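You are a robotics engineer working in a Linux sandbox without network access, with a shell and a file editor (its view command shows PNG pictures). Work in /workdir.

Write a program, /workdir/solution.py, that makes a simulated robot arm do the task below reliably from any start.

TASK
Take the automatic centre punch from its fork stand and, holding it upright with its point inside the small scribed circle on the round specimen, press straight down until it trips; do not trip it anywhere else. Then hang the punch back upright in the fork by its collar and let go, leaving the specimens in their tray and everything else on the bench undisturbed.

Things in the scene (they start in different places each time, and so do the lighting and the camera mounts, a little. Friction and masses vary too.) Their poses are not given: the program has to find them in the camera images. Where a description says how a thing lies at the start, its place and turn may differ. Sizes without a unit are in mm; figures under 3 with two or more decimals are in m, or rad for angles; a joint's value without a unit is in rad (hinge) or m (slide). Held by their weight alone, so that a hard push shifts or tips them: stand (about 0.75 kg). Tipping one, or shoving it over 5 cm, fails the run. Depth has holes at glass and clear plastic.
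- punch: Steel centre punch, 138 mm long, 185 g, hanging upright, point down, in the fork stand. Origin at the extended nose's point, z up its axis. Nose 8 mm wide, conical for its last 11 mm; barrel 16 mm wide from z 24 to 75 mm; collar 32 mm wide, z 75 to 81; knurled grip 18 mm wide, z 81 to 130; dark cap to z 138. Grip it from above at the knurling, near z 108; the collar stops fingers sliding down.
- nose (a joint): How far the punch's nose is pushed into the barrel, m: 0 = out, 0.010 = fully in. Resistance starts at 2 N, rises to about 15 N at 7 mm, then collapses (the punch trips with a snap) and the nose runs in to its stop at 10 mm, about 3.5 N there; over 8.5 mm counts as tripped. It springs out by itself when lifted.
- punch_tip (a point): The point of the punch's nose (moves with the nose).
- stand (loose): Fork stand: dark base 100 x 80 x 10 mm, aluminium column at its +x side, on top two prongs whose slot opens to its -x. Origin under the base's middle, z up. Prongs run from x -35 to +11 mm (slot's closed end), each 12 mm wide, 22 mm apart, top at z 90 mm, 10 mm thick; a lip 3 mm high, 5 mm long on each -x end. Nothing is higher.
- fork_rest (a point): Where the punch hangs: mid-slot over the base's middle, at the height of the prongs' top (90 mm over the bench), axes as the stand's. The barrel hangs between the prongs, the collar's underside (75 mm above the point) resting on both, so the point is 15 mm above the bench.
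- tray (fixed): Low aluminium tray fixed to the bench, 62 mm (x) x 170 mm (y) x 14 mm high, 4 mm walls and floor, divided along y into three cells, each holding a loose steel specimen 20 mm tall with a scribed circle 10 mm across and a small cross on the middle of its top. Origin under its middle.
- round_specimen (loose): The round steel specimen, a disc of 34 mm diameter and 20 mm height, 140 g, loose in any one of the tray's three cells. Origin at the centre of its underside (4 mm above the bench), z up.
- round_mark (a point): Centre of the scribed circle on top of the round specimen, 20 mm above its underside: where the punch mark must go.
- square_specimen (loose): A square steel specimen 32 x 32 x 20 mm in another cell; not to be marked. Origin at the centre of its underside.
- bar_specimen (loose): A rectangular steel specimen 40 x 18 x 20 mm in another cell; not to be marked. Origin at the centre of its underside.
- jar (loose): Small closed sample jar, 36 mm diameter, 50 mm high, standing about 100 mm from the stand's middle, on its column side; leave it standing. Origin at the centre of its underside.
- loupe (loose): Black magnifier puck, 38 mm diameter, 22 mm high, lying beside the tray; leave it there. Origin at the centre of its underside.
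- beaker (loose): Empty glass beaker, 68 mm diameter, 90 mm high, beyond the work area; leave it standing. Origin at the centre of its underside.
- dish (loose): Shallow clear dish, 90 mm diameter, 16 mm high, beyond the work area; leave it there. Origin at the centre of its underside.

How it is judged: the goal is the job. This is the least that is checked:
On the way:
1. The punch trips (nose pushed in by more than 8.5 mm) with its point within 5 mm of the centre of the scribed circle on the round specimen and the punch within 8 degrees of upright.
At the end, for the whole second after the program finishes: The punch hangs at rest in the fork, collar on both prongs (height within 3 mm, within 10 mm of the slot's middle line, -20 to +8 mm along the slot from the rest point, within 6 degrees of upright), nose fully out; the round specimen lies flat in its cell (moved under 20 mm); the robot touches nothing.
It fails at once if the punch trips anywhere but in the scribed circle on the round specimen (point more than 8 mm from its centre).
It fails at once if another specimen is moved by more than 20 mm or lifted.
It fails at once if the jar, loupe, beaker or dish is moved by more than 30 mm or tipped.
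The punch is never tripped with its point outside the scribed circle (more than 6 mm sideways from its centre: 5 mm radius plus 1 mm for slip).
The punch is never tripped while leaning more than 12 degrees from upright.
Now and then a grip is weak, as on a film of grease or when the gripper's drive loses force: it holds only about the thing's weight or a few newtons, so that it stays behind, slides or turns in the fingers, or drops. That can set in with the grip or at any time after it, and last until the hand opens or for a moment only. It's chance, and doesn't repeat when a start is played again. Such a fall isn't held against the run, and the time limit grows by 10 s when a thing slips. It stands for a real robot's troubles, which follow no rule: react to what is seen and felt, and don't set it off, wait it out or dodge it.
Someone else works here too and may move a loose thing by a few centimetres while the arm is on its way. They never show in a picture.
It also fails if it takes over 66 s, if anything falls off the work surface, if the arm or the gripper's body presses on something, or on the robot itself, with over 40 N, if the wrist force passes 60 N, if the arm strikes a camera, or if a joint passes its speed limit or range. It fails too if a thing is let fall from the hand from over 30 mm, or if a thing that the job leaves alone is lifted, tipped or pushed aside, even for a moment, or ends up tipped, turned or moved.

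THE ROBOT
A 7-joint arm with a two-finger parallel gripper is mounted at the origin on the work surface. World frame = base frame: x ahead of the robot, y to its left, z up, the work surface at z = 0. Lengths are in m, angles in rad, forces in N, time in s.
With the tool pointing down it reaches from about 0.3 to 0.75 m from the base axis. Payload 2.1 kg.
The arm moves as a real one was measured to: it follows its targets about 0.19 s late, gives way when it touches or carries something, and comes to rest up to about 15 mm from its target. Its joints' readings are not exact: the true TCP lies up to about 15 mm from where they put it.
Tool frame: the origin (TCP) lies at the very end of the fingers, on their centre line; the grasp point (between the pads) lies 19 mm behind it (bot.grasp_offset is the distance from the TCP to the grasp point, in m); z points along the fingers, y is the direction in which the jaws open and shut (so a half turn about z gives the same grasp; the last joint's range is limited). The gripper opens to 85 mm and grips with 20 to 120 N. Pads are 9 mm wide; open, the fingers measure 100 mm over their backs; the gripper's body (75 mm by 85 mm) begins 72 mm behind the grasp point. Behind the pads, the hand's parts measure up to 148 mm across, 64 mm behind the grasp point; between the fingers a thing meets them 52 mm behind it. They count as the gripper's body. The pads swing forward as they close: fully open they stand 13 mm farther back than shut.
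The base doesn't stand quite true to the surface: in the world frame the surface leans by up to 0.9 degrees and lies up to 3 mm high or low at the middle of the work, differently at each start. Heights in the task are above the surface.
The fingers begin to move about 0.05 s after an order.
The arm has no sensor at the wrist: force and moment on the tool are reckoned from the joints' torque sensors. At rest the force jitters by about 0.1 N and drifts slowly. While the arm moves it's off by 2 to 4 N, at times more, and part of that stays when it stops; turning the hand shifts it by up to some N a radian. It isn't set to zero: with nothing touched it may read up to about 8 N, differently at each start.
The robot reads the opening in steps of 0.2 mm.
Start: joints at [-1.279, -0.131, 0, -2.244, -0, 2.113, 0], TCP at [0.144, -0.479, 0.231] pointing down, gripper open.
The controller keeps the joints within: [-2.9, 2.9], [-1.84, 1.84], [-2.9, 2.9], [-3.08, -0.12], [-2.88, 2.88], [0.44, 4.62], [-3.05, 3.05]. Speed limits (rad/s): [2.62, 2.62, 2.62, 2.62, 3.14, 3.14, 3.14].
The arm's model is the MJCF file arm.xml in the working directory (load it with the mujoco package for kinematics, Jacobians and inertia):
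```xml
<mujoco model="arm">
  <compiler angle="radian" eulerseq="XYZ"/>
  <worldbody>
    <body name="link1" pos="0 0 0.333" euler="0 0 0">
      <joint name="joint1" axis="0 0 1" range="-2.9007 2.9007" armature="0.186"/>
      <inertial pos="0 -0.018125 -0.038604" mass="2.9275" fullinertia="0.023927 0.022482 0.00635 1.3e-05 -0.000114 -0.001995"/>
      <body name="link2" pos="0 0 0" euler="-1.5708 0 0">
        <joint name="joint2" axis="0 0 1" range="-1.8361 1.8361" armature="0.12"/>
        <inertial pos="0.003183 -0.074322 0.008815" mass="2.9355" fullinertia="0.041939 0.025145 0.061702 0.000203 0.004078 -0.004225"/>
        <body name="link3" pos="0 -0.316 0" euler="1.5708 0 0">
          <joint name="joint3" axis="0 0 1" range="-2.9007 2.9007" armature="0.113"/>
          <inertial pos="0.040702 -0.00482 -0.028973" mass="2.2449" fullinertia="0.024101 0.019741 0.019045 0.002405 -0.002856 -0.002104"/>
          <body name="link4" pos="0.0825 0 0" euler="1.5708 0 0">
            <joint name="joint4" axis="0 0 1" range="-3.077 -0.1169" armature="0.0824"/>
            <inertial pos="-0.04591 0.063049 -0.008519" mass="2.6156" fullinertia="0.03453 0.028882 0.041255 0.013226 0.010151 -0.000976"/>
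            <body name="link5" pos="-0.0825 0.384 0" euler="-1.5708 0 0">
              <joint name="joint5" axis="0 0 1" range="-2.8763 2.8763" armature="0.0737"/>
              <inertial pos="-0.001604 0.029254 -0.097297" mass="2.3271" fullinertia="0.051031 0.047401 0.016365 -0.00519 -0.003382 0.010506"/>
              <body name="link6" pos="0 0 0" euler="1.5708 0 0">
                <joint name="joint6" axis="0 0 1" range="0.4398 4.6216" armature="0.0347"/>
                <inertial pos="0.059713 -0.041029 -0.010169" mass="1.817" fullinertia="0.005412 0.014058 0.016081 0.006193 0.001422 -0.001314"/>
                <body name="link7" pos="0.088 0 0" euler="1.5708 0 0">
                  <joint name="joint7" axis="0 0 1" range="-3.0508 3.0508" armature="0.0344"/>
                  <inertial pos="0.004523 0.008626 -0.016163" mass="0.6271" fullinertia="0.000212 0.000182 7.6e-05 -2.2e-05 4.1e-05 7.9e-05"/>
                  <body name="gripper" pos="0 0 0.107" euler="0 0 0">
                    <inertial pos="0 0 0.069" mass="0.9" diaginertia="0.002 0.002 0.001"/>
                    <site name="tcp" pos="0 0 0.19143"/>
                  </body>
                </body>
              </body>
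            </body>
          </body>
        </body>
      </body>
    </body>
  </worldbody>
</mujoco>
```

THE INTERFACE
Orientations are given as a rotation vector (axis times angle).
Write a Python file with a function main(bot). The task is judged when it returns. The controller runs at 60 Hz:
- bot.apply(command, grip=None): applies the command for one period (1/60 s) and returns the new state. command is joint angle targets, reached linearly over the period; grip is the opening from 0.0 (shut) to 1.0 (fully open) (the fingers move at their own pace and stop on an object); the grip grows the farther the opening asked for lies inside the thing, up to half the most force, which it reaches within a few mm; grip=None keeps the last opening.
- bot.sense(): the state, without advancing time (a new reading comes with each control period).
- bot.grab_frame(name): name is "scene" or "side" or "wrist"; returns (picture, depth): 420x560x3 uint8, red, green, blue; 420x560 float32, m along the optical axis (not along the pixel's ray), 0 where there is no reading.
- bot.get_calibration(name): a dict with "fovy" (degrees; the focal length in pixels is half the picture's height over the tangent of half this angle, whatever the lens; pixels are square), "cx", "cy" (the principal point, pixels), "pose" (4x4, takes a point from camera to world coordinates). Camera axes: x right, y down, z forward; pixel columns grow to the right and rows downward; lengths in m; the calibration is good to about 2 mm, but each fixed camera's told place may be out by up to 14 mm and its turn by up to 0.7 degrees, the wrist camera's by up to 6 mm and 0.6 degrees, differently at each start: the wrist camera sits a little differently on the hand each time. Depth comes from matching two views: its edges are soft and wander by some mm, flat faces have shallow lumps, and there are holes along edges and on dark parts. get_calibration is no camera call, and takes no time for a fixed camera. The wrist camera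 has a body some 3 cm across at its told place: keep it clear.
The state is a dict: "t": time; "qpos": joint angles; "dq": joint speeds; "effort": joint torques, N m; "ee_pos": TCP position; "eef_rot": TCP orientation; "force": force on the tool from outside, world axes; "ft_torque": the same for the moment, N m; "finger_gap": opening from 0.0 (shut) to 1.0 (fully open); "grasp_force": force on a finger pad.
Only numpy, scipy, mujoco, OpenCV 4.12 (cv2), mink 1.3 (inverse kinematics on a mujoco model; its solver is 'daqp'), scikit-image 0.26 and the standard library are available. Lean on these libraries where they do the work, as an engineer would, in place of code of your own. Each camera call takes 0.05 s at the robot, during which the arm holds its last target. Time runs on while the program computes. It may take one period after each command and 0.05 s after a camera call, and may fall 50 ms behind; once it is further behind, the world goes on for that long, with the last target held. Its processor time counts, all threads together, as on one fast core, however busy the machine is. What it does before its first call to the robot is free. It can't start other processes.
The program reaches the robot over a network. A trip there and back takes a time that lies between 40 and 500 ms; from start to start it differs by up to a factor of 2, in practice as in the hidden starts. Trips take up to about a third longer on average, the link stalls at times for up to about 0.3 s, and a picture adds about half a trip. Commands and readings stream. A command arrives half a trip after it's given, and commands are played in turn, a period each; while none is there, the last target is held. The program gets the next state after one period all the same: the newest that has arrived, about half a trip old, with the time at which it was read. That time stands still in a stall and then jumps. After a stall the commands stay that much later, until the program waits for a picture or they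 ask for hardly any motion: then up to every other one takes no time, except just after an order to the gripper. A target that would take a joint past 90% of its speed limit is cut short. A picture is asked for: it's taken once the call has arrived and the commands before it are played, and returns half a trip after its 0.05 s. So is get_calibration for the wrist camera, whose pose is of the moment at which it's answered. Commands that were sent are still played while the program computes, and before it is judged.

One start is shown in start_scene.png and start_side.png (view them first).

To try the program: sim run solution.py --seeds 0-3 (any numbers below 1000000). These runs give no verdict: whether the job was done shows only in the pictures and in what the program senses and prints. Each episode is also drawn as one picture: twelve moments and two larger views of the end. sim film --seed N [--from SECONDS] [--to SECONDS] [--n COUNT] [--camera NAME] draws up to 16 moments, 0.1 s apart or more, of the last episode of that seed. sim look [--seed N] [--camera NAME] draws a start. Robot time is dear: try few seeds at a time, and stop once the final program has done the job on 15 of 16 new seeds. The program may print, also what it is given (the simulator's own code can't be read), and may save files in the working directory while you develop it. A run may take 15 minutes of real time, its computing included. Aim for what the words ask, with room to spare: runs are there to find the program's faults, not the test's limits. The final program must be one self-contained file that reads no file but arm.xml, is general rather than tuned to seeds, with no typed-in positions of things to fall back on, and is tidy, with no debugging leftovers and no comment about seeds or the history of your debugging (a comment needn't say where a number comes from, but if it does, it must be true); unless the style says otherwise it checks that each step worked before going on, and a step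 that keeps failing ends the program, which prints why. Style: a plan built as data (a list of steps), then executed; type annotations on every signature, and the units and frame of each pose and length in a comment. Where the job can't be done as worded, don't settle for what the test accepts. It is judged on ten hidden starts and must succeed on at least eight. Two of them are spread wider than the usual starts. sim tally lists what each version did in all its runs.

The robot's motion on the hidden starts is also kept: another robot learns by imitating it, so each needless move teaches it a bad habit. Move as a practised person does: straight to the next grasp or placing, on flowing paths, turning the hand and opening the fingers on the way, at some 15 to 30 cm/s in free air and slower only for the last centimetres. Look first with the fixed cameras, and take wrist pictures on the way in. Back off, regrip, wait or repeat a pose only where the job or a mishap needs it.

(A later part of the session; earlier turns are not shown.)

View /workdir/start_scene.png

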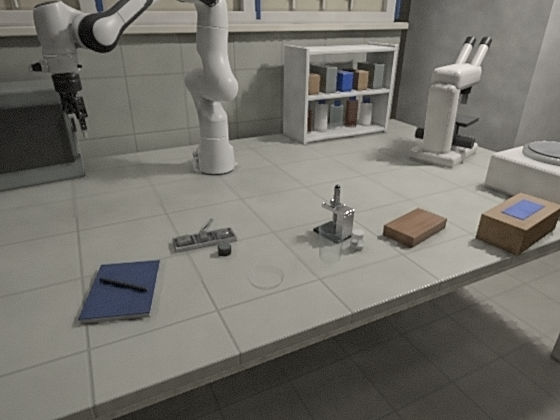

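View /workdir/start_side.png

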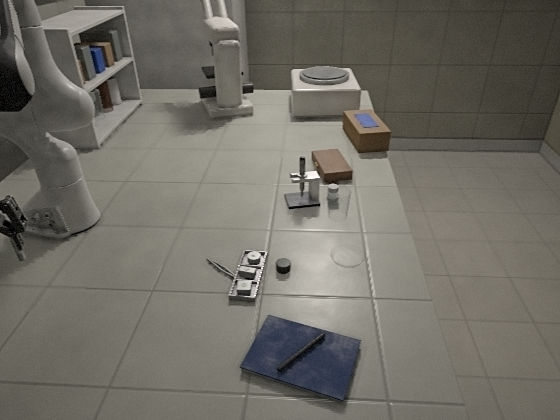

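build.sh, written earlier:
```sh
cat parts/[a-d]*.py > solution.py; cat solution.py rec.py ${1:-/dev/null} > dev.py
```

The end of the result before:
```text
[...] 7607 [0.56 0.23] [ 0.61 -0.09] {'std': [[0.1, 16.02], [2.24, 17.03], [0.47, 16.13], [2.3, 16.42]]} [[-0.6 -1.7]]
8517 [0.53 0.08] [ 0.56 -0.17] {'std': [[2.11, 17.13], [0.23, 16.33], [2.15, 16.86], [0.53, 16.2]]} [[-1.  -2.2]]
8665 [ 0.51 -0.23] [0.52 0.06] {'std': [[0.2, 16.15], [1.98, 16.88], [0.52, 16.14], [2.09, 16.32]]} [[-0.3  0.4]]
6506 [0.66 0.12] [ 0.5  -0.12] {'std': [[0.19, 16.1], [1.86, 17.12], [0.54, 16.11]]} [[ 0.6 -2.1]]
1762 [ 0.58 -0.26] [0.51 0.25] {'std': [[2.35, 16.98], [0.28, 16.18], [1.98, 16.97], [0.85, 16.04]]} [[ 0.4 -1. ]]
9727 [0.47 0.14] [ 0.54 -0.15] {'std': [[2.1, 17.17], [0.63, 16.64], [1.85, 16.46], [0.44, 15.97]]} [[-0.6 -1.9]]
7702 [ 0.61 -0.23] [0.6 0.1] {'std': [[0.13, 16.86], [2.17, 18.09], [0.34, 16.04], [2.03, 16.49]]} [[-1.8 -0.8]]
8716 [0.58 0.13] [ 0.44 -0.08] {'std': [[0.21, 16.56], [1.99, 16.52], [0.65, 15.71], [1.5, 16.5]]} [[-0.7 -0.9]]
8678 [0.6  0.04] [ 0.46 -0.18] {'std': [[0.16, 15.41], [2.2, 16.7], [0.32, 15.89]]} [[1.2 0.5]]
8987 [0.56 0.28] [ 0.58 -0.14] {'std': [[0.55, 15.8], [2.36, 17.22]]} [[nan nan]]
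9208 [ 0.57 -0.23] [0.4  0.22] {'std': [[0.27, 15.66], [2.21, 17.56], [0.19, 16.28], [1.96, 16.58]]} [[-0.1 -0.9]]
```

```bash
cd /workdir; sed -i "s/^ROUNDNESS = 0.0012 .*/ROUNDNESS = 0.0011                                # most four-fold waviness of a round outline/" parts/c_see.py; sh build.sh; awk 'length>110{print FILENAME": "FNR": "length}' solution.py; wc -l solution.py; sed -n 1,265p solution.py
```

```bash
cd /workdir; cat parts/d_job.py
```

```text
solution.py: 1178: 112
1229 solution.py
"""Take the centre punch from its fork, trip it on the round specimen's mark and hang it back.

Units are m, rad, N and s. Poses are 4x4 matrices. Frames:
  world  the base frame, as the joint readings give it
  tool   origin at the TCP, z along the fingers, y across the jaws, the wrist camera on its -x side
  punch  origin at the extended point, z up the axis
  stand  origin under the base's middle, z up, the slot opening to -x
"Height" is always measured from the bench surface.
"""
from __future__ import annotations

from collections import Counter, deque
from dataclasses import dataclass
from typing import Any, Callable, Sequence

import cv2
import mink
import mujoco
import numpy as np
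from scipy import ndimage, optimize
from scipy.spatial.transform import Rotation

Array = np.ndarray
cv2.setNumThreads(1)

DT = 1 / 60                       # s, control period
UP = np.array([0.0, 0.0, 1.0])    # unit vector, world


class Failure(Exception):
    """A step's check did not pass."""


class BadGrip(Failure):
    """The punch is still in the hand, but has to be gripped afresh."""


class Dropped(Failure):
    """The punch is neither in the hand nor known to be in the fork."""


class BackInFork(Failure):
    """The punch has left the fingers, but hangs in the fork."""


class BadlyHung(Failure):
    """The punch is in the fork, but not at its rest."""


def pose(rotation: Array, position: Sequence[float]) -> Array:
    """4x4 pose from a rotation matrix and a position (m)."""
    result = np.eye(4)
    result[:3, :3], result[:3, 3] = rotation, position
    return result


def transform(frame: Array, points: Array) -> Array:
    """Points (m) given in `frame`, expressed in that frame's parent."""
    return np.asarray(points) @ frame[:3, :3].T + frame[:3, 3]


def about_z(yaw: float) -> Array:
    """Rotation by `yaw` (rad) about z."""
    return Rotation.from_euler("z", yaw).as_matrix()


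def pointing_down(yaw: float) -> Array:
    """Tool orientation (world) with the fingers down and tool x at `yaw` (rad)."""
    return about_z(yaw) @ np.diag([1.0, -1.0, -1.0])


def turn_onto(source: Array, target: Array) -> Array:
    """Smallest rotation that takes direction `source` to direction `target`."""
    return Rotation.align_vectors([target], [source])[0].as_matrix()


def unit(vector: Array) -> Array:
    """`vector` scaled to length 1."""
    return vector / np.linalg.norm(vector)


def azimuth(vector: Array) -> float:
    """Direction (rad) of a vector's xy part."""
    return float(np.arctan2(vector[1], vector[0]))


def wrap(angle: float) -> float:
    """`angle` (rad) brought into -pi..pi."""
    return (angle + np.pi) % (2 * np.pi) - np.pi


def within(position: Array, inner: float, outer: float) -> Array:
    """`position` (world, m) moved radially to between `inner` and `outer` (m) from the base axis."""
    radius = np.hypot(*position[:2])
    return np.r_[position[:2] * np.clip(radius, inner, outer) / radius, position[2]]


def box_grid(*axes: Sequence[float]) -> Array:
    """All combinations of the values on `axes`, one per row."""
    return np.stack(np.meshgrid(*axes, indexing="ij"), -1).reshape(-1, len(axes))


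# ---------------------------------------------------------------- the arm

# The arm's servo is a spring and damper in joint space plus one at the flange.
JOINT_SPRING = np.array([40.0, 30, 50, 25, 35, 25, 10])             # N m/rad
JOINT_DAMPER = np.array([5.7, 7.4, 7.0, 5.9, 3.8, 2.5, 1.25])       # N m s/rad
FLANGE_SPRING = np.array([400.0] * 3 + [15.0] * 3)                  # N/m, N m/rad
FLANGE_DAMPER = np.array([37.0] * 3 + [2.0] * 3)                    # N s/m, N m s/rad
# Joint 3 is not needed: it is left wherever its friction holds it, so it gets no help.
JOINT_FRICTION = np.array([0.6, 0.92, 0.0, 0.78, 0.85, 0.59, 0.38])  # N m
JOINT_SAG = np.array([0.15, -1.2, 0.0, 0.5, 0.0, 0.21, -0.05])       # N m, usual steady shortfall
TRIM_LIMIT = np.array([1.0, 1.5, 0.0, 1.2, 0.6, 0.6, 0.4])          # N m
JAW_SPAN = 0.085                  # m, full opening
MOST_JOINT_SPEED = 1.7            # rad/s
STRAIGHTEST_ELBOW = -0.72         # rad, joint 4: keeps the arm away from full stretch
NEAREST = 0.31                    # m from the base axis, for a TCP that is only passing
TURN_SPEED = 1.0                  # rad/s, of the hand
BLEND_TICKS = 25                  # periods over which a path's corners and ends are rounded


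@dataclass
class Waypoint:
    """A TCP pose (world, m) and the speed (m/s) on the way to it."""
    tcp: Array
    speed: float


class Arm:
    """Streams TCP poses to the robot, making up for its lag, friction and sag."""

    def __init__(self, bot: Any) -> None:
        self.bot = bot
        self.model = mujoco.MjModel.from_xml_path("arm.xml")
        self.joint_range = self.model.jnt_range.T + [[0.02], [-0.02]]  # rad, lowest and highest command
        self.model.jnt_range[3, 1] = STRAIGHTEST_ELBOW
        self.state = bot.sense()
        self.config = mink.Configuration(self.model, self.state["qpos"])
        self.tcp_task = mink.FrameTask("tcp", "site", position_cost=1.0, orientation_cost=0.2,
                                       lm_damping=1.0)
        self.elbow_task = mink.PostureTask(self.model, cost=[0, 0, 0.3, 0, 0, 0, 0])
        self.limits = [mink.ConfigurationLimit(self.model, min_distance_from_limits=0.08),
                       mink.VelocityLimit(self.model, {f"joint{n}": MOST_JOINT_SPEED for n in range(1, 8)})]
        self.goal = self.tcp                      # TCP pose last asked for (world, m)
        self.joints = [self.config.q.copy()] * 2  # rad, joint goals sent so far
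        self.trims = [np.zeros(7)] * 2            # N m, learnt torque corrections sent so far
        self.heading = np.zeros(7)                # -1..1, the way each joint last moved
        self.push = np.zeros(3)                   # N, world: force the tool is to exert
        self.push_at = np.zeros(3)                # m, tool: where it does so
        self.delay_ticks = 12                     # periods from a command to its reading

    @property
    def tcp(self) -> Array:
        """TCP pose as read (world, m)."""
        return pose(Rotation.from_rotvec(self.state["eef_rot"]).as_matrix(), self.state["ee_pos"])

    @property
    def gap(self) -> float:
        """Opening of the jaws (m)."""
        return self.state["finger_gap"] * JAW_SPAN

    def solve(self, config: mink.Configuration, goal: Array, duration: float) -> Array:
        """Bring `config` toward TCP pose `goal` (world, m) for `duration` (s); gives its joints (rad)."""
        self.tcp_task.set_target(mink.SE3.from_matrix(goal))
        self.elbow_task.set_target(self.state["qpos"])
        speed = mink.solve_ik(config, [self.tcp_task, self.elbow_task], duration, "daqp",
                              damping=1e-5, limits=self.limits)
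        config.integrate_inplace(speed, duration)
        return config.q.copy()

    def tick(self, goal: Array, opening: float | None = None, learn: bool = True) -> None:
        """One period toward TCP pose `goal` (world, m), with the jaws sent to `opening` (m)."""
        self.goal = goal
        joints = self.solve(self.config, goal, DT)
        speed = (joints - self.joints[-1]) / DT
        acceleration = (speed - (self.joints[-1] - self.joints[-2]) / DT) / DT
        self.heading = np.clip(self.heading + np.clip(speed * DT / 0.0005, -0.4, 0.4), -1, 1)

        data, hand = self.config.data, self.model.body("gripper").id
        flange, contact, inertial = np.zeros((6, 7)), np.zeros((3, 7)), np.zeros(7)
        mujoco.mj_forward(self.model, data)
        mujoco.mj_jacBody(self.model, data, flange[:3], flange[3:], hand)
        mujoco.mj_jac(self.model, data, contact, None, transform(goal, self.push_at), hand)
        mujoco.mj_mulM(self.model, data, inertial, np.clip(acceleration, -5, 5))
        spring = np.diag(JOINT_SPRING) + flange.T * FLANGE_SPRING @ flange
        damper = np.diag(JOINT_DAMPER) + flange.T * FLANGE_DAMPER @ flange

        trim = self.learnt_trim(spring) if learn else self.trims[-1]
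        torque = (inertial + damper @ speed + JOINT_FRICTION * self.heading + JOINT_SAG + trim
                  + contact.T @ self.push)
        command = np.clip(joints + np.linalg.solve(spring, torque), *self.joint_range)
        self.joints.append(joints)
        self.trims.append(trim)
        self.state = self.bot.apply(command, None if opening is None else opening / JAW_SPAN)

    def learnt_trim(self, spring: Array) -> Array:
        """Move the torque correction (N m) toward what the newest reading shows was needed."""
        # The link's delay varies, so the reading is set against the nearest recent goal.
        recent = np.array(self.joints[-(self.delay_ticks + 30):])
        errors = recent - self.state["qpos"]
        error = errors[np.argmin(np.linalg.norm(errors, axis=1))]
        sent = self.trims[max(0, len(self.trims) - self.delay_ticks - 8)]
        calm = 1 / (1 + (np.linalg.norm(self.state["dq"]) / 0.25) ** 2)
        trim = self.trims[-1] + calm * DT / 0.2 * (sent + spring @ error - self.trims[-1])
        return np.clip(trim, -TRIM_LIMIT, TRIM_LIMIT)

    def path(self, waypoints: Sequence[Waypoint]) -> list[Array]:
        """One TCP pose (world, m) per period along the waypoints, corners and ends rounded."""
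        last = Rotation.from_matrix(self.goal[:3, :3])
        knots, times = [np.r_[self.goal[:3, 3], last.as_quat()]], [0.0]
        for point in waypoints:
            rotation = Rotation.from_matrix(point.tcp[:3, :3])
            distance = np.linalg.norm(point.tcp[:3, 3] - knots[-1][:3])
            turn = (rotation * last.inv()).magnitude()
            times.append(times[-1] + max(distance / point.speed, turn / TURN_SPEED, DT))
            quaternion = rotation.as_quat()
            knots.append(np.r_[point.tcp[:3, 3], quaternion * np.copysign(1, quaternion @ knots[-1][3:])])
            last = rotation
        clock = np.arange(2 - BLEND_TICKS, times[-1] / DT + BLEND_TICKS) * DT
        window = np.hanning(BLEND_TICKS + 2)[1:-1]
        rows = np.transpose([np.convolve(np.interp(clock, times, column), window / window.sum(), "valid")
                             for column in np.transpose(knots)])
        return [pose(rotation, row[:3])
                for rotation, row in zip(Rotation.from_quat(rows[:, 3:]).as_matrix(), rows)]

    def swing(self, start: Array, end: Waypoint) -> list[Waypoint]:
        """Waypoints from TCP pose `start` (world, m) to `end` that turn the way the last joint can."""
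        def spin(tcp: Array) -> float:
            outward = azimuth(tcp[:3, 3])
            return outward + wrap(azimuth(tcp[:3, 1]) + np.pi / 2 - outward)

        first, last = spin(start), spin(end.tcp)
        lean = about_z(-first) @ start[:3, :3]
        change = Rotation.from_matrix(about_z(-last) @ end.tcp[:3, :3] @ lean.T)
        waypoints = []
        for part in np.linspace(0, 1, 7)[1:-1]:
            rotation = about_z(first + part * (last - first)) @ (change ** part).as_matrix() @ lean
            position = start[:3, 3] + part * (end.tcp[:3, 3] - start[:3, 3])
            waypoints.append(Waypoint(pose(rotation, within(position, NEAREST, np.inf)), end.speed))
        return [*waypoints, end]

    def can_follow(self, waypoints: Sequence[Waypoint]) -> bool:
        """Whether the path stays within the arm's reach and its joints' ranges and speeds."""
        config = mink.Configuration(self.model, self.config.q)
        for goal in self.path(waypoints)[::3]:
            self.solve(config, goal, 3 * DT)
            error = self.tcp_task.compute_error(config)
            if np.linalg.norm(error[:3]) > 0.004 or np.linalg.norm(error[3:]) > 0.02:
                return False
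        return True

    def move(self, waypoints: Sequence[Waypoint], opening: float | None = None,
             watch: Callable[[], None] | None = None) -> None:
        """Follow the waypoints, jaws to `opening` (m); brake if `watch` raises a Failure."""
        for goal in self.path(waypoints):
            stride = goal[:3, 3] - self.goal[:3, 3]
            self.tick(goal, opening)
            try:
                if watch:
                    watch()
            except Failure:
                for share in np.linspace(1, 0, 12):
                    self.tick(pose(goal[:3, :3], self.goal[:3, 3] + share * stride), learn=False)
                raise
```

```text
# ---------------------------------------------------------------- the job

PUNCH_WEIGHT = 1.8                # N
CARRY_HEIGHT = 0.045              # m, height of the point on the way: clear of the tray and the loupe
HOVER_HEIGHT = 0.188              # m, height of the TCP when it looks at the hanging punch
SEAT = -0.006                     # m, stand x at which the punch is hung
READY_OPENING = 0.05              # m, around the hanging punch
PICK_OPENING = 0.032              # m, around a lying one
EMPTY_GAP = 0.012                 # m, below which the jaws do not hold the knurling
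FIRM_GRIP = 35.0                  # N on a pad
BUMP_FORCE = 11.0                 # N, lasting change of force that stops a move close to things
TRIPPED_FORCE = 20.5              # N, more than the nose bears before it trips
NOSE_TRAVEL = 0.010               # m
MOST_SPIN = 2.85                  # rad, of tool x away from the outward direction
FAST, BRISK, NEAR, GENTLE = 0.3, 0.25, 0.14, 0.06  # m/s


class Job:
    """The robot and what has been found out about the bench."""

    def __init__(self, bot: Any) -> None:
        self.bot, self.arm = bot, Arm(bot)
        self.tries = 0                    # failures in a row of the step at hand
        self.marked = False
        self.calibration: dict = {}       # of the wrist camera
        self.mount = np.eye(4)            # wrist camera pose, tool, m
        self.shot: Shot | None = None     # the newest wrist picture
        self.level = np.eye(3)            # turns the hand's read orientation into its true one
        self.bench = 0.0                  # m, world z of the bench near the hand
        self.yaw = 0.0                    # rad, world direction of tool x
        self.relief = np.zeros(MAP_SHAPE)  # m, heights on the bench at the start
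        self.stand = np.eye(4)            # stand pose, world, m
        self.tray = np.eye(4)             # tray pose, world, m
        self.mark = np.zeros(3)           # m, world
        self.loose = np.eye(4)            # pose of the punch while it is not in the hand, world, m
        self.held = np.zeros(3)           # x, z (m, tool) and pitch (rad) of the punch, see in_jaws

    @property
    def hand(self) -> Array:
        """TCP pose (world, m) with its orientation levelled on the bench."""
        return pose(self.level @ self.arm.tcp[:3, :3], self.arm.tcp[:3, 3])

    @property
    def tip(self) -> Array:
        """The held punch's point (m, tool)."""
        return in_jaws(*self.held)[:3, 3]

    @property
    def point(self) -> Array:
        """The held punch's point (m, world)."""
        return transform(self.hand, self.tip)

    def look(self) -> Shot:
        """Take a wrist picture with the arm at rest."""
        for _ in range(5):
            picture, depth = self.bot.grab_frame("wrist")
            self.arm.state = self.bot.sense()
            if np.abs(self.arm.state["dq"]).max() < 0.06:
                tcp = self.arm.tcp
                self.shot = Shot(picture, depth, self.calibration, tcp @ self.mount, tcp[:3, 3])
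                self.level, self.bench = self.shot.level, self.shot.bench
                return self.shot
            self.arm.hold(0.2)
        raise Failure("the arm does not come to rest")

    def look_holding(self) -> tuple[Shot, float]:
        """Take a wrist picture and update `held`; also gives how far (m) the point has moved in the hand."""
        shot, before = self.look(), self.tip
        self.check_held()
        place = find_held_punch(shot, self.hand, self.held)
        if place is None:
            raise BadGrip("the punch does not show between the fingers")
        if abs(place[2] - self.held[2]) < np.radians(2.3):  # within the scatter of the fit
            place[2] = self.held[2]
        self.held = place
        return shot, float(np.linalg.norm(self.tip - before))

    def face(self, low: float, high: float, where: Array) -> None:
        """Choose the least turn that puts tool x between two directions (rad) at `where` (world, m)."""
        middle, outward = (low + high) / 2, azimuth(where)
        yaw = middle + np.clip(wrap(self.yaw - middle), low - middle, high - middle)
        self.yaw = outward + np.clip(wrap(yaw - outward + np.pi / 2) - np.pi / 2, -MOST_SPIN, MOST_SPIN)

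    def hand_at(self, position: Array, speed: float, rotation: Array | None = None) -> Waypoint:
        """Waypoint with the TCP at `position` (world, m); fingers down unless `rotation` (world) is given."""
        rotation = pointing_down(self.yaw) if rotation is None else rotation
        return Waypoint(pose(self.level.T @ rotation, position), speed)

    def point_at(self, position: Array, speed: float) -> Waypoint:
        """Waypoint with the held punch upright and its point at `position` (world, m)."""
        rotation = pointing_down(self.yaw) @ Rotation.from_euler("y", -self.held[2]).as_matrix()
        return self.hand_at(position - rotation @ self.tip, speed, rotation)

    def at_height(self, position: Array, height: float) -> Array:
        """The world point (m) at `height` (m) over `position` (world, m)."""
        return np.r_[position[:2], self.bench + height]

    def over_bench(self, position: Array) -> Array:
        """A TCP position (world, m) high over `position` (world, m), kept to where the hand turns freely."""
        return within(self.at_height(position, 0.225), 0.38, 0.62)

    def in_stand(self, position: Array) -> Array:
        """A world point (m) in the stand's frame."""
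        return transform(np.linalg.inv(self.stand), position)

    def in_slot(self) -> bool:
        """Whether the held punch's barrel is between the prongs."""
        x, y, z = self.in_stand(self.point)
        return PRONG_TIP < x < SLOT_END and abs(y) < SLOT_HALF and z < FORK_TOP - BARREL_END

    def check_held(self) -> None:
        """Raise if the jaws have closed past the knurling."""
        if self.arm.gap < EMPTY_GAP:
            self.loose = self.hand @ in_jaws(*self.held)
            raise (BackInFork if self.in_slot() else Dropped)("the punch has left the fingers")

    def guard(self, holding: bool) -> Callable[[], None]:
        """A watch for `Arm.move` that stops at a bump and, if `holding`, at the loss of the punch."""
        start, recent = self.arm.state["force"].copy(), deque([0.0], maxlen=6)

        def watch() -> None:
            if holding:
                self.check_held()
            recent.append(np.linalg.norm(self.arm.state["force"] - start))
            if min(recent) > BUMP_FORCE:
                raise Failure("the hand has run into something")
        return watch

    def close_jaws(self) -> None:
        """Close until the pads press or meet, then check that the knurling is between them."""
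        self.arm.work_jaws(0.0, lambda: self.arm.state["grasp_force"] > FIRM_GRIP or self.arm.gap < EMPTY_GAP)
        if not EMPTY_GAP < self.arm.gap < 2 * KNURL_RADIUS + 0.003:
            raise Failure(f"the jaws closed to {1000 * self.arm.gap:.1f} mm, not on the knurling")

    def round_stand(self, far: Array) -> list[Array]:
        """Points (world, m) that lead from the slot's mouth to `far` (world, m) clear of stand and jar."""
        goal = self.in_stand(far)[:2]
        side = np.copysign(1, goal[1])
        route = [np.array([-0.075, 0.0])]
        for corner in ([-0.068, 0.062 * side], [0.12, 0.08 * side]):
            line = np.linspace(route[-1], goal, 80)
            if np.hypot(line[:, 0] - np.clip(line[:, 0], -0.018, 0.11), line[:, 1]).min() > 0.055:
                break
            route.append(np.array(corner))
        return [transform(self.stand, [*place, CARRY_HEIGHT]) for place in route[1:]]

    def face_tray(self, where: Array) -> None:
        """Turn so that the row of specimens will pass beside the fingers in the wrist picture."""
        along = azimuth(self.tray[:, 0]) - np.pi / 2
        self.face(along - np.radians(50), along - np.radians(8), where)

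    def sight_hanging_punch(self, shot: Shot) -> bool:
        """Update the stand's pose from `shot`, and the punch's if it hangs there."""
        self.stand = find_fork(shot, self.stand[:2, 3])
        point = find_hanging_punch(shot, self.stand[:3, 3])
        if point is not None:
            self.loose = pose(np.eye(3), point)
        return point is not None

    def hover_over_stand(self, opening: float) -> None:
        """Bring the empty hand, jaws at `opening` (m), to where the fork shows in front of the fingers."""
        here = self.arm.goal[:3, 3]
        view = self.at_height(self.stand[:3, 3], HOVER_HEIGHT)
        view += pointing_down(self.yaw) @ [0.012 + 0.02 * self.tries, 0, -0.03 * self.tries]
        clear = Waypoint(pose(self.arm.goal[:3, :3], [*here[:2], max(here[2], view[2] - 0.02)]), 0.2)
        self.arm.move([clear, *self.arm.swing(clear.tcp, self.hand_at(view, FAST))], opening)


def survey(job: Job) -> None:
    """Find stand and tray with the fixed cameras, and the wrist camera's true place on the hand."""
    frames, times = [], [job.bot.sense()["t"]]
    for name in ("scene", "side"):
        frames.append((*job.bot.grab_frame(name), job.bot.get_calibration(name)))
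        times.append(job.bot.sense()["t"])
    job.arm.delay_ticks = round(np.diff(times).min() / DT) + 1
    job.calibration = job.bot.get_calibration("wrist")
    job.mount = np.linalg.inv(job.arm.tcp) @ job.calibration["pose"]
    error = mount_error(job.look(), job.hand)
    job.mount[:3, 3] += error
    job.level, job.bench, job.yaw = np.eye(3), 0.0, azimuth(job.hand[:, 0])

    shots = [Shot(picture, depth, told, told["pose"], np.array([np.mean(REACH), 0, 0]))
             for picture, depth, told in frames]
    stand = spot_stand(shots)
    job.relief = relief(shots)
    tray, yaw = spot_tray(job.relief, stand)
    job.stand, job.tray = pose(np.eye(3), [*stand, 0]), pose(about_z(yaw), [*tray, 0])


def go_to_punch(job: Job) -> None:
    """Move over the stand and find the hanging punch with the wrist camera."""
    job.face_tray(job.stand[:3, 3])
    job.hover_over_stand(JAW_SPAN)
    if not job.sight_hanging_punch(job.look()):
        raise Failure("the punch does not show in the fork")


def grip(job: Job) -> None:
    """Come down on the punch and close on its knurling."""
    job.held = np.array([0.0, -job.bot.grasp_offset, 0.0])
    point = job.loose[:3, 3]
    job.arm.move([job.point_at(point + 0.06 * UP, NEAR), job.point_at(point + 0.015 * UP, NEAR),
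                  job.point_at(point, GENTLE)], READY_OPENING, job.guard(holding=False))
    point = find_hanging_punch(job.look(), point, 0.018)
    if point is None:
        raise Failure("the punch is not between the fingers")
    job.stand[:3, 3] += point - job.loose[:3, 3]
    job.loose = pose(np.eye(3), point)
    job.arm.move([job.point_at(point, GENTLE)], 0.028)  # the narrow pads must meet the knurling's middle
    job.arm.line_up(np.zeros(3), 0.001)
    job.close_jaws()
    job.held[2] = np.arcsin(-job.hand[2, 0])
    if job.arm.state["grasp_force"] < FIRM_GRIP:
        raise BadGrip("the gripper has no force")


def lift(job: Job) -> None:
    """Raise the collar clear of the lips and see that the punch has come along."""
    job.arm.push, job.arm.push_at = PUNCH_WEIGHT * UP, job.tip
    job.arm.move([job.point_at(job.at_height(job.loose[:3, 3], CARRY_HEIGHT), NEAR)],
                 watch=job.check_held)
    slip = job.look_holding()[1]
    if slip > 0.006 or job.arm.state["grasp_force"] < FIRM_GRIP:
        raise BadGrip(f"the grip is weak, the punch is {1000 * slip:.0f} mm out of place")


def carry_to_tray(job: Job) -> None:
    """Leave the fork by its open end, stop beside the tray and pick out the round specimen."""
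    job.face_tray(job.tray[:3, 3])
    view = transform(job.tray, [-0.06, 0, 0]) + pointing_down(job.yaw) @ [0.015 + 0.04 * job.tries, 0, 0]
    view = within(job.at_height(view, CARRY_HEIGHT), NEAREST, np.inf)
    route = [job.point_at(view, BRISK)]
    if job.in_slot():
        mouth = transform(job.stand, [-0.07, job.in_stand(job.point)[1], CARRY_HEIGHT])
        route = [job.point_at(mouth, NEAR), *(job.point_at(via, BRISK) for via in job.round_stand(view)),
                 *route]
    job.arm.move(route, watch=job.check_held)
    job.mark = find_disc(job.look_holding()[0], job.tray)


def aim(job: Job) -> None:
    """Hold the point over the scribed circle, a little past it so that it shows, and find its centre."""
    view = job.mark + pointing_down(job.yaw) @ [0.007, 0, -0.022]
    route = [job.point_at(view, 0.18)]
    if job.point[2] < view[2] - 0.008:
        route.insert(0, job.point_at(np.r_[job.point[:2], view[2]], NEAR))
    job.arm.move(route, watch=job.check_held)
    shot = job.look_holding()[0]
    if abs(job.held[2]) > np.radians(15):
        raise BadGrip("the punch has turned in the fingers")
    mark = find_mark(shot, job.mark, 0.012)
    mark = find_disc(shot, job.tray) if mark is None else mark
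    if np.linalg.norm(mark - job.mark) > 0.02:
        raise Failure("the round specimen is not under the point")
    job.mark = mark


def press(job: Job) -> None:
    """Set the point on the mark and press until the punch has tripped."""
    arm, clearance = job.arm, 0.003
    halfway = (job.point[2] - job.mark[2] + clearance) / 2
    arm.move([job.point_at(job.mark + halfway * UP, GENTLE), job.point_at(job.mark + clearance * UP, 0.04)],
             watch=job.guard(holding=True))
    arm.line_up(job.tip, 0.0012)
    arm.push_at = job.tip
    touch = arm.goal[2, 3] - clearance                # m, world z of the TCP when the point touches
    unloaded, goal, push, loads = arm.state["force"][2], arm.goal.copy(), 0.0, [0.0] * 3
    while min(loads[-3:]) < TRIPPED_FORCE and len(loads) < 5 / DT:
        # The goal follows the hand down if the fingers slide; the push leads the load by a little only.
        goal[2, 3] = max(goal[2, 3] - 0.02 * DT, min(touch - NOSE_TRAVEL, arm.tcp[2, 3]))
        if goal[2, 3] < touch:
            push = max(push, min(push + 22 * DT, loads[-1] + 10, TRIPPED_FORCE + 7))
        arm.push = (PUNCH_WEIGHT - push) * UP
        arm.tick(goal.copy(), learn=False)
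        loads.append(arm.state["force"][2] - unloaded)
        job.check_held()
    travel = touch - arm.tcp[2, 3]
    job.marked = min(loads[-3:]) >= TRIPPED_FORCE and travel > 0.0075
    print(f"pressed {1000 * travel:.1f} mm with {loads[-1]:.0f} N")

    slid = travel > NOSE_TRAVEL + 0.0065
    for left in np.linspace(push, 9 if slid else 0, 12):
        arm.push = (PUNCH_WEIGHT - left) * UP
        arm.tick(arm.goal, learn=False)
    if slid:
        renew_grip_on_collar(job)
    if not job.marked:
        raise Failure("the punch did not trip")


def renew_grip_on_collar(job: Job) -> None:
    """The fingers have slid down to the collar: open and close them while they steady the punch on it."""
    print("the fingers slid while pressing; gripping afresh")
    arm = job.arm
    arm.work_jaws(0.024, lambda: arm.gap > 0.023)
    job.close_jaws()
    job.held[1] = COLLAR_TOP - GRIP_POINT
    arm.push = PUNCH_WEIGHT * UP


def carry_to_fork(job: Job) -> None:
    """Bring the punch in front of the slot and find the fork again."""
    local, along = job.in_stand(job.point), azimuth(job.stand[:, 0])
    if job.in_slot():
        return
    slanted = abs(job.held[2]) > np.radians(30)  # the camera is then lower, so look from higher up
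    view = transform(job.stand, [-0.08 - 0.015 * job.tries, np.clip(local[1], -0.025, 0.01),
                                 CARRY_HEIGHT + 0.03 * slanted])
    route = []
    if local[2] > FORK_TOP:
        route = descent_to_fork(job, view)
    else:
        if local[2] < CARRY_HEIGHT - 0.004:
            route.append(job.point_at(job.at_height(job.point, CARRY_HEIGHT + 0.004), NEAR))
        if not slanted:  # turn so that the fork shows beside the fingers
            job.face(along - np.radians(135), along - np.radians(95), view)
        route += [job.point_at(via, BRISK) for via in reversed(job.round_stand(job.point))]
    job.arm.move([*route, job.point_at(view, BRISK)], watch=job.check_held)
    stand = find_fork(job.look_holding()[0], job.stand[:2, 3])
    # If the stand has not moved, its pose as seen from the grip is the more exact one.
    shift = np.linalg.norm(stand[:3, 3] - job.stand[:3, 3])
    if slanted or shift > 0.005 or abs(wrap(azimuth(stand[:, 0]) - along)) > np.radians(4):
        job.stand = stand


def descent_to_fork(job: Job, view: Array) -> list[Waypoint]:
    """Route of a punch held high and aslant to above `view` (world, m), with a turn that reaches the seat."""
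    def strain(yaw: float) -> float:
        wrist = job.stand[:3, 3] - 0.22 * pointing_down(yaw)[:, 0]
        return abs(np.hypot(*wrist[:2]) - np.mean(REACH))

    turns = azimuth(job.stand[:, 0]) + np.radians([-110, -90, -70, -50, 50, 70, 90, 110])
    for yaw in sorted(turns, key=strain):
        job.yaw = yaw
        route = job.arm.swing(job.arm.goal, job.point_at(job.at_height(view, FORK_TOP + 0.025), BRISK))
        seat = transform(job.stand, [0.01, 0, HANG_HEIGHT])
        if job.arm.can_follow([*route, job.point_at(view, BRISK), job.point_at(seat, NEAR)]):
            return route
    raise Failure("the slanted hand cannot reach the fork")


def hang(job: Job) -> None:
    """Slide the barrel into the slot, over the lips, and set the collar down on the prongs."""
    x, y, _ = job.in_stand(job.point)
    if x > -0.012 and abs(y) < SLOT_HALF:
        way = [(x, y, -0.002, GENTLE)]
    else:
        way = [(-0.058, 0, 0.024, NEAR), (-0.04, 0, 0.019, 0.08), (SEAT, 0, 0.006, 0.09)]
        way = [place for place in way if place[0] > x or abs(y) > SLOT_HALF] + [(SEAT, 0, -0.002, 0.025)]
    job.arm.move([job.point_at(transform(job.stand, [along, beside, HANG_HEIGHT + above]), speed)
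                  for along, beside, above, speed in way], watch=job.guard(holding=True))
    job.arm.push = np.zeros(3)
    job.arm.line_up(job.tip, 0.004)


def back_out(job: Job) -> None:
    """Draw the punch back out of the slot, clear of the lips."""
    x, y, _ = job.in_stand(job.point)
    job.arm.push = PUNCH_WEIGHT * UP
    job.arm.move([job.point_at(transform(job.stand, [along, y, CARRY_HEIGHT]), NEAR) for along in (x, -0.08)],
                 watch=job.check_held)


def let_go(job: Job) -> None:
    """Open the jaws and rise clear of the punch."""
    job.arm.push = np.zeros(3)
    job.arm.work_jaws(READY_OPENING, lambda: job.arm.gap > 0.025)
    if job.arm.gap <= 0.025:
        raise Failure("the jaws do not open")
    if not job.marked:
        job.face_tray(job.stand[:3, 3])
    job.hover_over_stand(READY_OPENING)


def check_fork(job: Job) -> None:
    """See that the punch hangs at its rest."""
    if not job.sight_hanging_punch(job.look()):
        job.loose = job.stand.copy()
        raise Dropped("the punch does not hang in the fork")
    x, y, z = job.in_stand(job.loose[:3, 3]) - HANG_HEIGHT * UP
    print(f"the punch hangs at {1000 * x:.1f}, {1000 * y:.1f}, {1000 * z:.1f} mm from its rest")
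    if job.marked and not (-0.016 < x < 0.007 and abs(y) < 0.006 and abs(z) < 0.002):
        raise BadlyHung("the punch hangs out of place")


def search(job: Job) -> None:
    """Look down from above for the dropped punch: where it was last known first, then to either side."""
    arm = job.arm
    arm.push = np.zeros(3)
    job.yaw = azimuth(arm.goal[:3, 1]) + np.pi / 2
    view = transform(job.loose, [0, 0, COLLAR_TOP])
    view = job.over_bench(view + pointing_down(job.yaw) @ [(0.04, -0.12, 0.2, 0.04)[job.tries], 0, 0])
    above = pose(arm.goal[:3, :3], arm.goal[:3, 3] + max(job.bench + 0.2 - arm.goal[2, 3], 0) * UP)
    arm.move([Waypoint(above, BRISK), *arm.swing(above, job.hand_at(view, BRISK))], PICK_OPENING)
    for _ in range(10):
        punch, before = find_lying_punch(job.look(), view[:2], 0.35), job.loose
        if punch is None and find_hanging_punch(job.shot, job.stand[:3, 3]) is not None:
            raise BackInFork("the punch has fallen into the fork")
        if punch is None:
            raise Failure("the dropped punch does not show")
        job.loose = punch
        if np.linalg.norm(transform(punch - before, [[0, 0, 0], [0, 0, PUNCH_LENGTH]]), axis=1).max() < 0.005:
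            return
    raise Failure("the dropped punch keeps rolling")


def lying_grasp(job: Job, slant: float, along: float, depth: float) -> Array:
    """TCP pose (world, m) on the lying punch at `along` (m, punch z), `slant` (rad) off its axis.

    The fingers reach `depth` (m) past the axis, or as far as the bench lets them. A slanted hand
    leans toward the cap; one square to the axis takes the nearer of the two turns that fit.
    """
    spot, axis = transform(job.loose, [0, 0, along]), job.loose[:3, 2]
    outward = azimuth(spot)
    spin, lean = wrap(azimuth(axis) - outward), np.pi / 2 - slant - np.arcsin(axis[2])
    if slant == np.pi / 2 and abs(spin) > np.pi / 2:
        spin, lean = wrap(spin + np.pi), -lean
    rotation = (pointing_down(outward + np.clip(spin, -MOST_SPIN, MOST_SPIN))
                @ Rotation.from_euler("y", -lean).as_matrix())
    room = spot[2] - job.bench - 0.002 - PAD_HALF_WIDTH * abs(np.sin(lean))
    return pose(rotation, spot + min(depth, room / np.cos(lean)) * rotation[:, 2])


def clutter(job: Job) -> Array:
    """Points (world, m) on and inside the things around the lying punch in the newest picture."""
    shot = job.shot
    points = shot.points[shot.surface() & (shot.height > 0.005) & (shot.height < 0.15)]
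    points = points[np.linalg.norm(points - job.loose[:3, 3], axis=1) < 0.35]
    points = points[punch_distance(transform(np.linalg.inv(job.loose), points)) > 0.005]
    return np.concatenate([np.c_[points[:, :2], job.bench + part * (points[:, 2] - job.bench)]
                           for part in (1.0, 0.7, 0.4)])


def in_the_way(points: Array, grasp: Array) -> int:
    """How many `points` (world, m) lie where the hand passes on its way in to `grasp` (world, m)."""
    x, y, z = transform(np.linalg.inv(grasp), points).T
    fingers = (z < 0) & (np.abs(x) < 0.006 - 0.2 * z) & (np.abs(y) < PICK_OPENING / 2 + 0.008 - 0.25 * z)
    body = (z < -0.05) & (np.abs(x) < np.where(z < -0.08, 0.05, 0.025)) & (np.abs(y) < 0.075)
    return int((fingers | body).sum())


def reach_for_dropped(job: Job, choices: Array) -> tuple[Array, list[Waypoint]]:
    """The freest of `choices` (rows of `lying_grasp` arguments) in reach, and the route to just before it."""
    points = clutter(job)
    blocked = np.array([in_the_way(points, lying_grasp(job, *choice)) for choice in choices])
    for index in np.argsort(blocked // 10, kind="stable"):
        if blocked[index] > 80:
            break
        grasp = lying_grasp(job, *choices[index])
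        ready, rotation = transform(grasp, [0, 0, -0.06]), grasp[:3, :3]
        route = [*job.arm.swing(job.arm.goal, job.hand_at(job.at_height(ready, 0.18), BRISK, rotation)),
                 job.hand_at(ready, 0.2, rotation)]
        if job.arm.can_follow([*route, job.hand_at(grasp[:3, 3], NEAR, rotation)]):
            return choices[index], route
    raise Failure("there is no free way to the dropped punch")


def grip_dropped(job: Job, choices: Array) -> Array:
    """Close on the lying punch with one of `choices` (see above); gives the TCP pose (world, m)."""
    arm = job.arm
    choice, route = reach_for_dropped(job, choices)
    arm.move(route, PICK_OPENING)
    punch = find_lying_punch(job.look(), transform(job.loose, [0, 0, COLLAR_TOP])[:2], 0.03)
    if punch is None or punch[:3, 2] @ job.loose[:3, 2] < 0.97:
        raise Dropped("the punch has rolled on")
    job.loose = punch
    grasp = lying_grasp(job, *choice)
    rotation = grasp[:3, :3]
    if rotation[:, 0] @ job.hand[:3, 0] < 0:
        rotation = rotation @ about_z(np.pi)
    try:
        arm.move([job.hand_at(transform(grasp, [0, 0, -0.025]), 0.1, rotation),
                  job.hand_at(grasp[:3, 3], 0.04, rotation)], watch=job.guard(holding=False))
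        arm.line_up(np.zeros(3), 0.003)
        job.close_jaws()
    except Failure as failure:
        raise Dropped(str(failure)) from failure
    grasp = pose(rotation, grasp[:3, 3])
    in_hand = np.linalg.inv(grasp) @ job.loose
    x, _, z = transform(in_hand, [0, 0, GRIP_POINT])
    job.held = np.array([x, z, np.arctan2(-in_hand[0, 2], -in_hand[2, 2])])
    job.yaw = azimuth(rotation[:, 0])
    arm.push, arm.push_at = PUNCH_WEIGHT * UP, np.zeros(3)
    return grasp


def pick_up(job: Job) -> None:
    """Take the lying punch with the hand slanted toward its cap, so that it can be hung up again."""
    grasp = grip_dropped(job, box_grid(np.radians([45, 50]), [0.112, 0.122, 0.102], [0.012, 0.007]))
    clear = job.hand_at(job.at_height(grasp[:3, 3], 0.14), 0.2, grasp[:3, :3])
    job.arm.move([clear, *job.arm.swing(clear.tcp, job.hand_at(job.over_bench(grasp[:3, 3]), BRISK))],
                 watch=job.check_held)
    job.look_holding()


def shift_dropped(job: Job) -> None:
    """Lay the punch on bare bench with its cap to the side, where the slanted hand can get at it."""
    grasp = grip_dropped(job, box_grid([np.pi / 2], [0.092, 0.104, 0.064, 0.116], [0.012, 0.007]))
    patch = free_patch(job.relief, grasp[:2, 3])
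    side = np.copysign(1, wrap(azimuth(job.loose[:, 2]) - azimuth(grasp[:3, 3])))
    laid = lying(np.r_[job.at_height(patch, COLLAR_RADIUS), azimuth(patch) + side * np.radians(80), 0])
    pitch = Rotation.from_euler("y", -job.held[2]).as_matrix()
    rotation = pointing_down(azimuth(laid[:, 2]) + (np.pi if job.held[2] > 0 else 0))
    rotation = rotation @ Rotation.from_euler("y", np.copysign(np.pi / 2, job.held[2])).as_matrix() @ pitch
    spot = laid[:3, 3] - rotation @ job.tip
    clear = job.hand_at(job.at_height(grasp[:3, 3], 0.14), 0.2, grasp[:3, :3])
    job.arm.move([clear, *job.arm.swing(clear.tcp, job.hand_at(job.at_height(spot, 0.14), BRISK, rotation)),
                  job.hand_at(spot + 0.03 * UP, 0.2, rotation), job.hand_at(spot - 0.002 * UP, 0.04, rotation)],
                 watch=job.check_held)
    job.arm.push, job.loose = np.zeros(3), laid
    job.arm.work_jaws(PICK_OPENING, lambda: job.arm.gap > 0.025)


# ---------------------------------------------------------------- the plan

@dataclass(frozen=True)
class Step:
    """An action that checks its own result, and the actions to go through before it is tried again."""
    action: Callable[[Job], None]
    before_retry: tuple[Callable[[Job], None], ...] = ()


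TAKE = [Step(grip, (let_go, check_fork)), Step(lift)]
MARK = [Step(carry_to_tray), Step(aim, (carry_to_tray,)), Step(press, (aim,))]
PUT_BACK = [Step(carry_to_fork), Step(hang, (back_out, carry_to_fork)), Step(let_go), Step(check_fork)]
PLAN = [Step(survey), Step(go_to_punch), *TAKE, *MARK, *PUT_BACK]

# Each remedy leaves the punch hanging in the fork, from where the job starts over if it is still to do.
REMEDIES = {
    BadGrip: PUT_BACK,
    Dropped: [Step(search), Step(pick_up, (shift_dropped, search)), *PUT_BACK],
    BackInFork: [Step(let_go), Step(check_fork)],
    BadlyHung: [*TAKE, *PUT_BACK],
}
MOST_TRIES = 4


def main(bot: Any) -> None:
    """Work through the plan; a step that keeps failing ends the program."""
    job, todo, failures, in_a_row = Job(bot), list(PLAN), Counter(), Counter()
    while todo:
        step = todo.pop(0)
        name = step.action.__name__
        job.tries = in_a_row[name]
        try:
            step.action(job)
            in_a_row[name] = 0
        except Failure as failure:
            failures[name] += 1
            in_a_row[name] += 1
            print(f"{job.arm.state['t']:.1f} s, {name}: {failure}")
            if failures[name] >= MOST_TRIES:
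                print(f"giving up: {name} keeps failing")
                return
            if type(failure) in REMEDIES:
                todo = REMEDIES[type(failure)] + ([] if job.marked else TAKE + MARK + PUT_BACK)
            else:
                todo = [*map(Step, step.before_retry), step, *todo]
    print(f"{job.arm.state['t']:.1f} s, done: the specimen is marked and the punch hangs in its fork")
```

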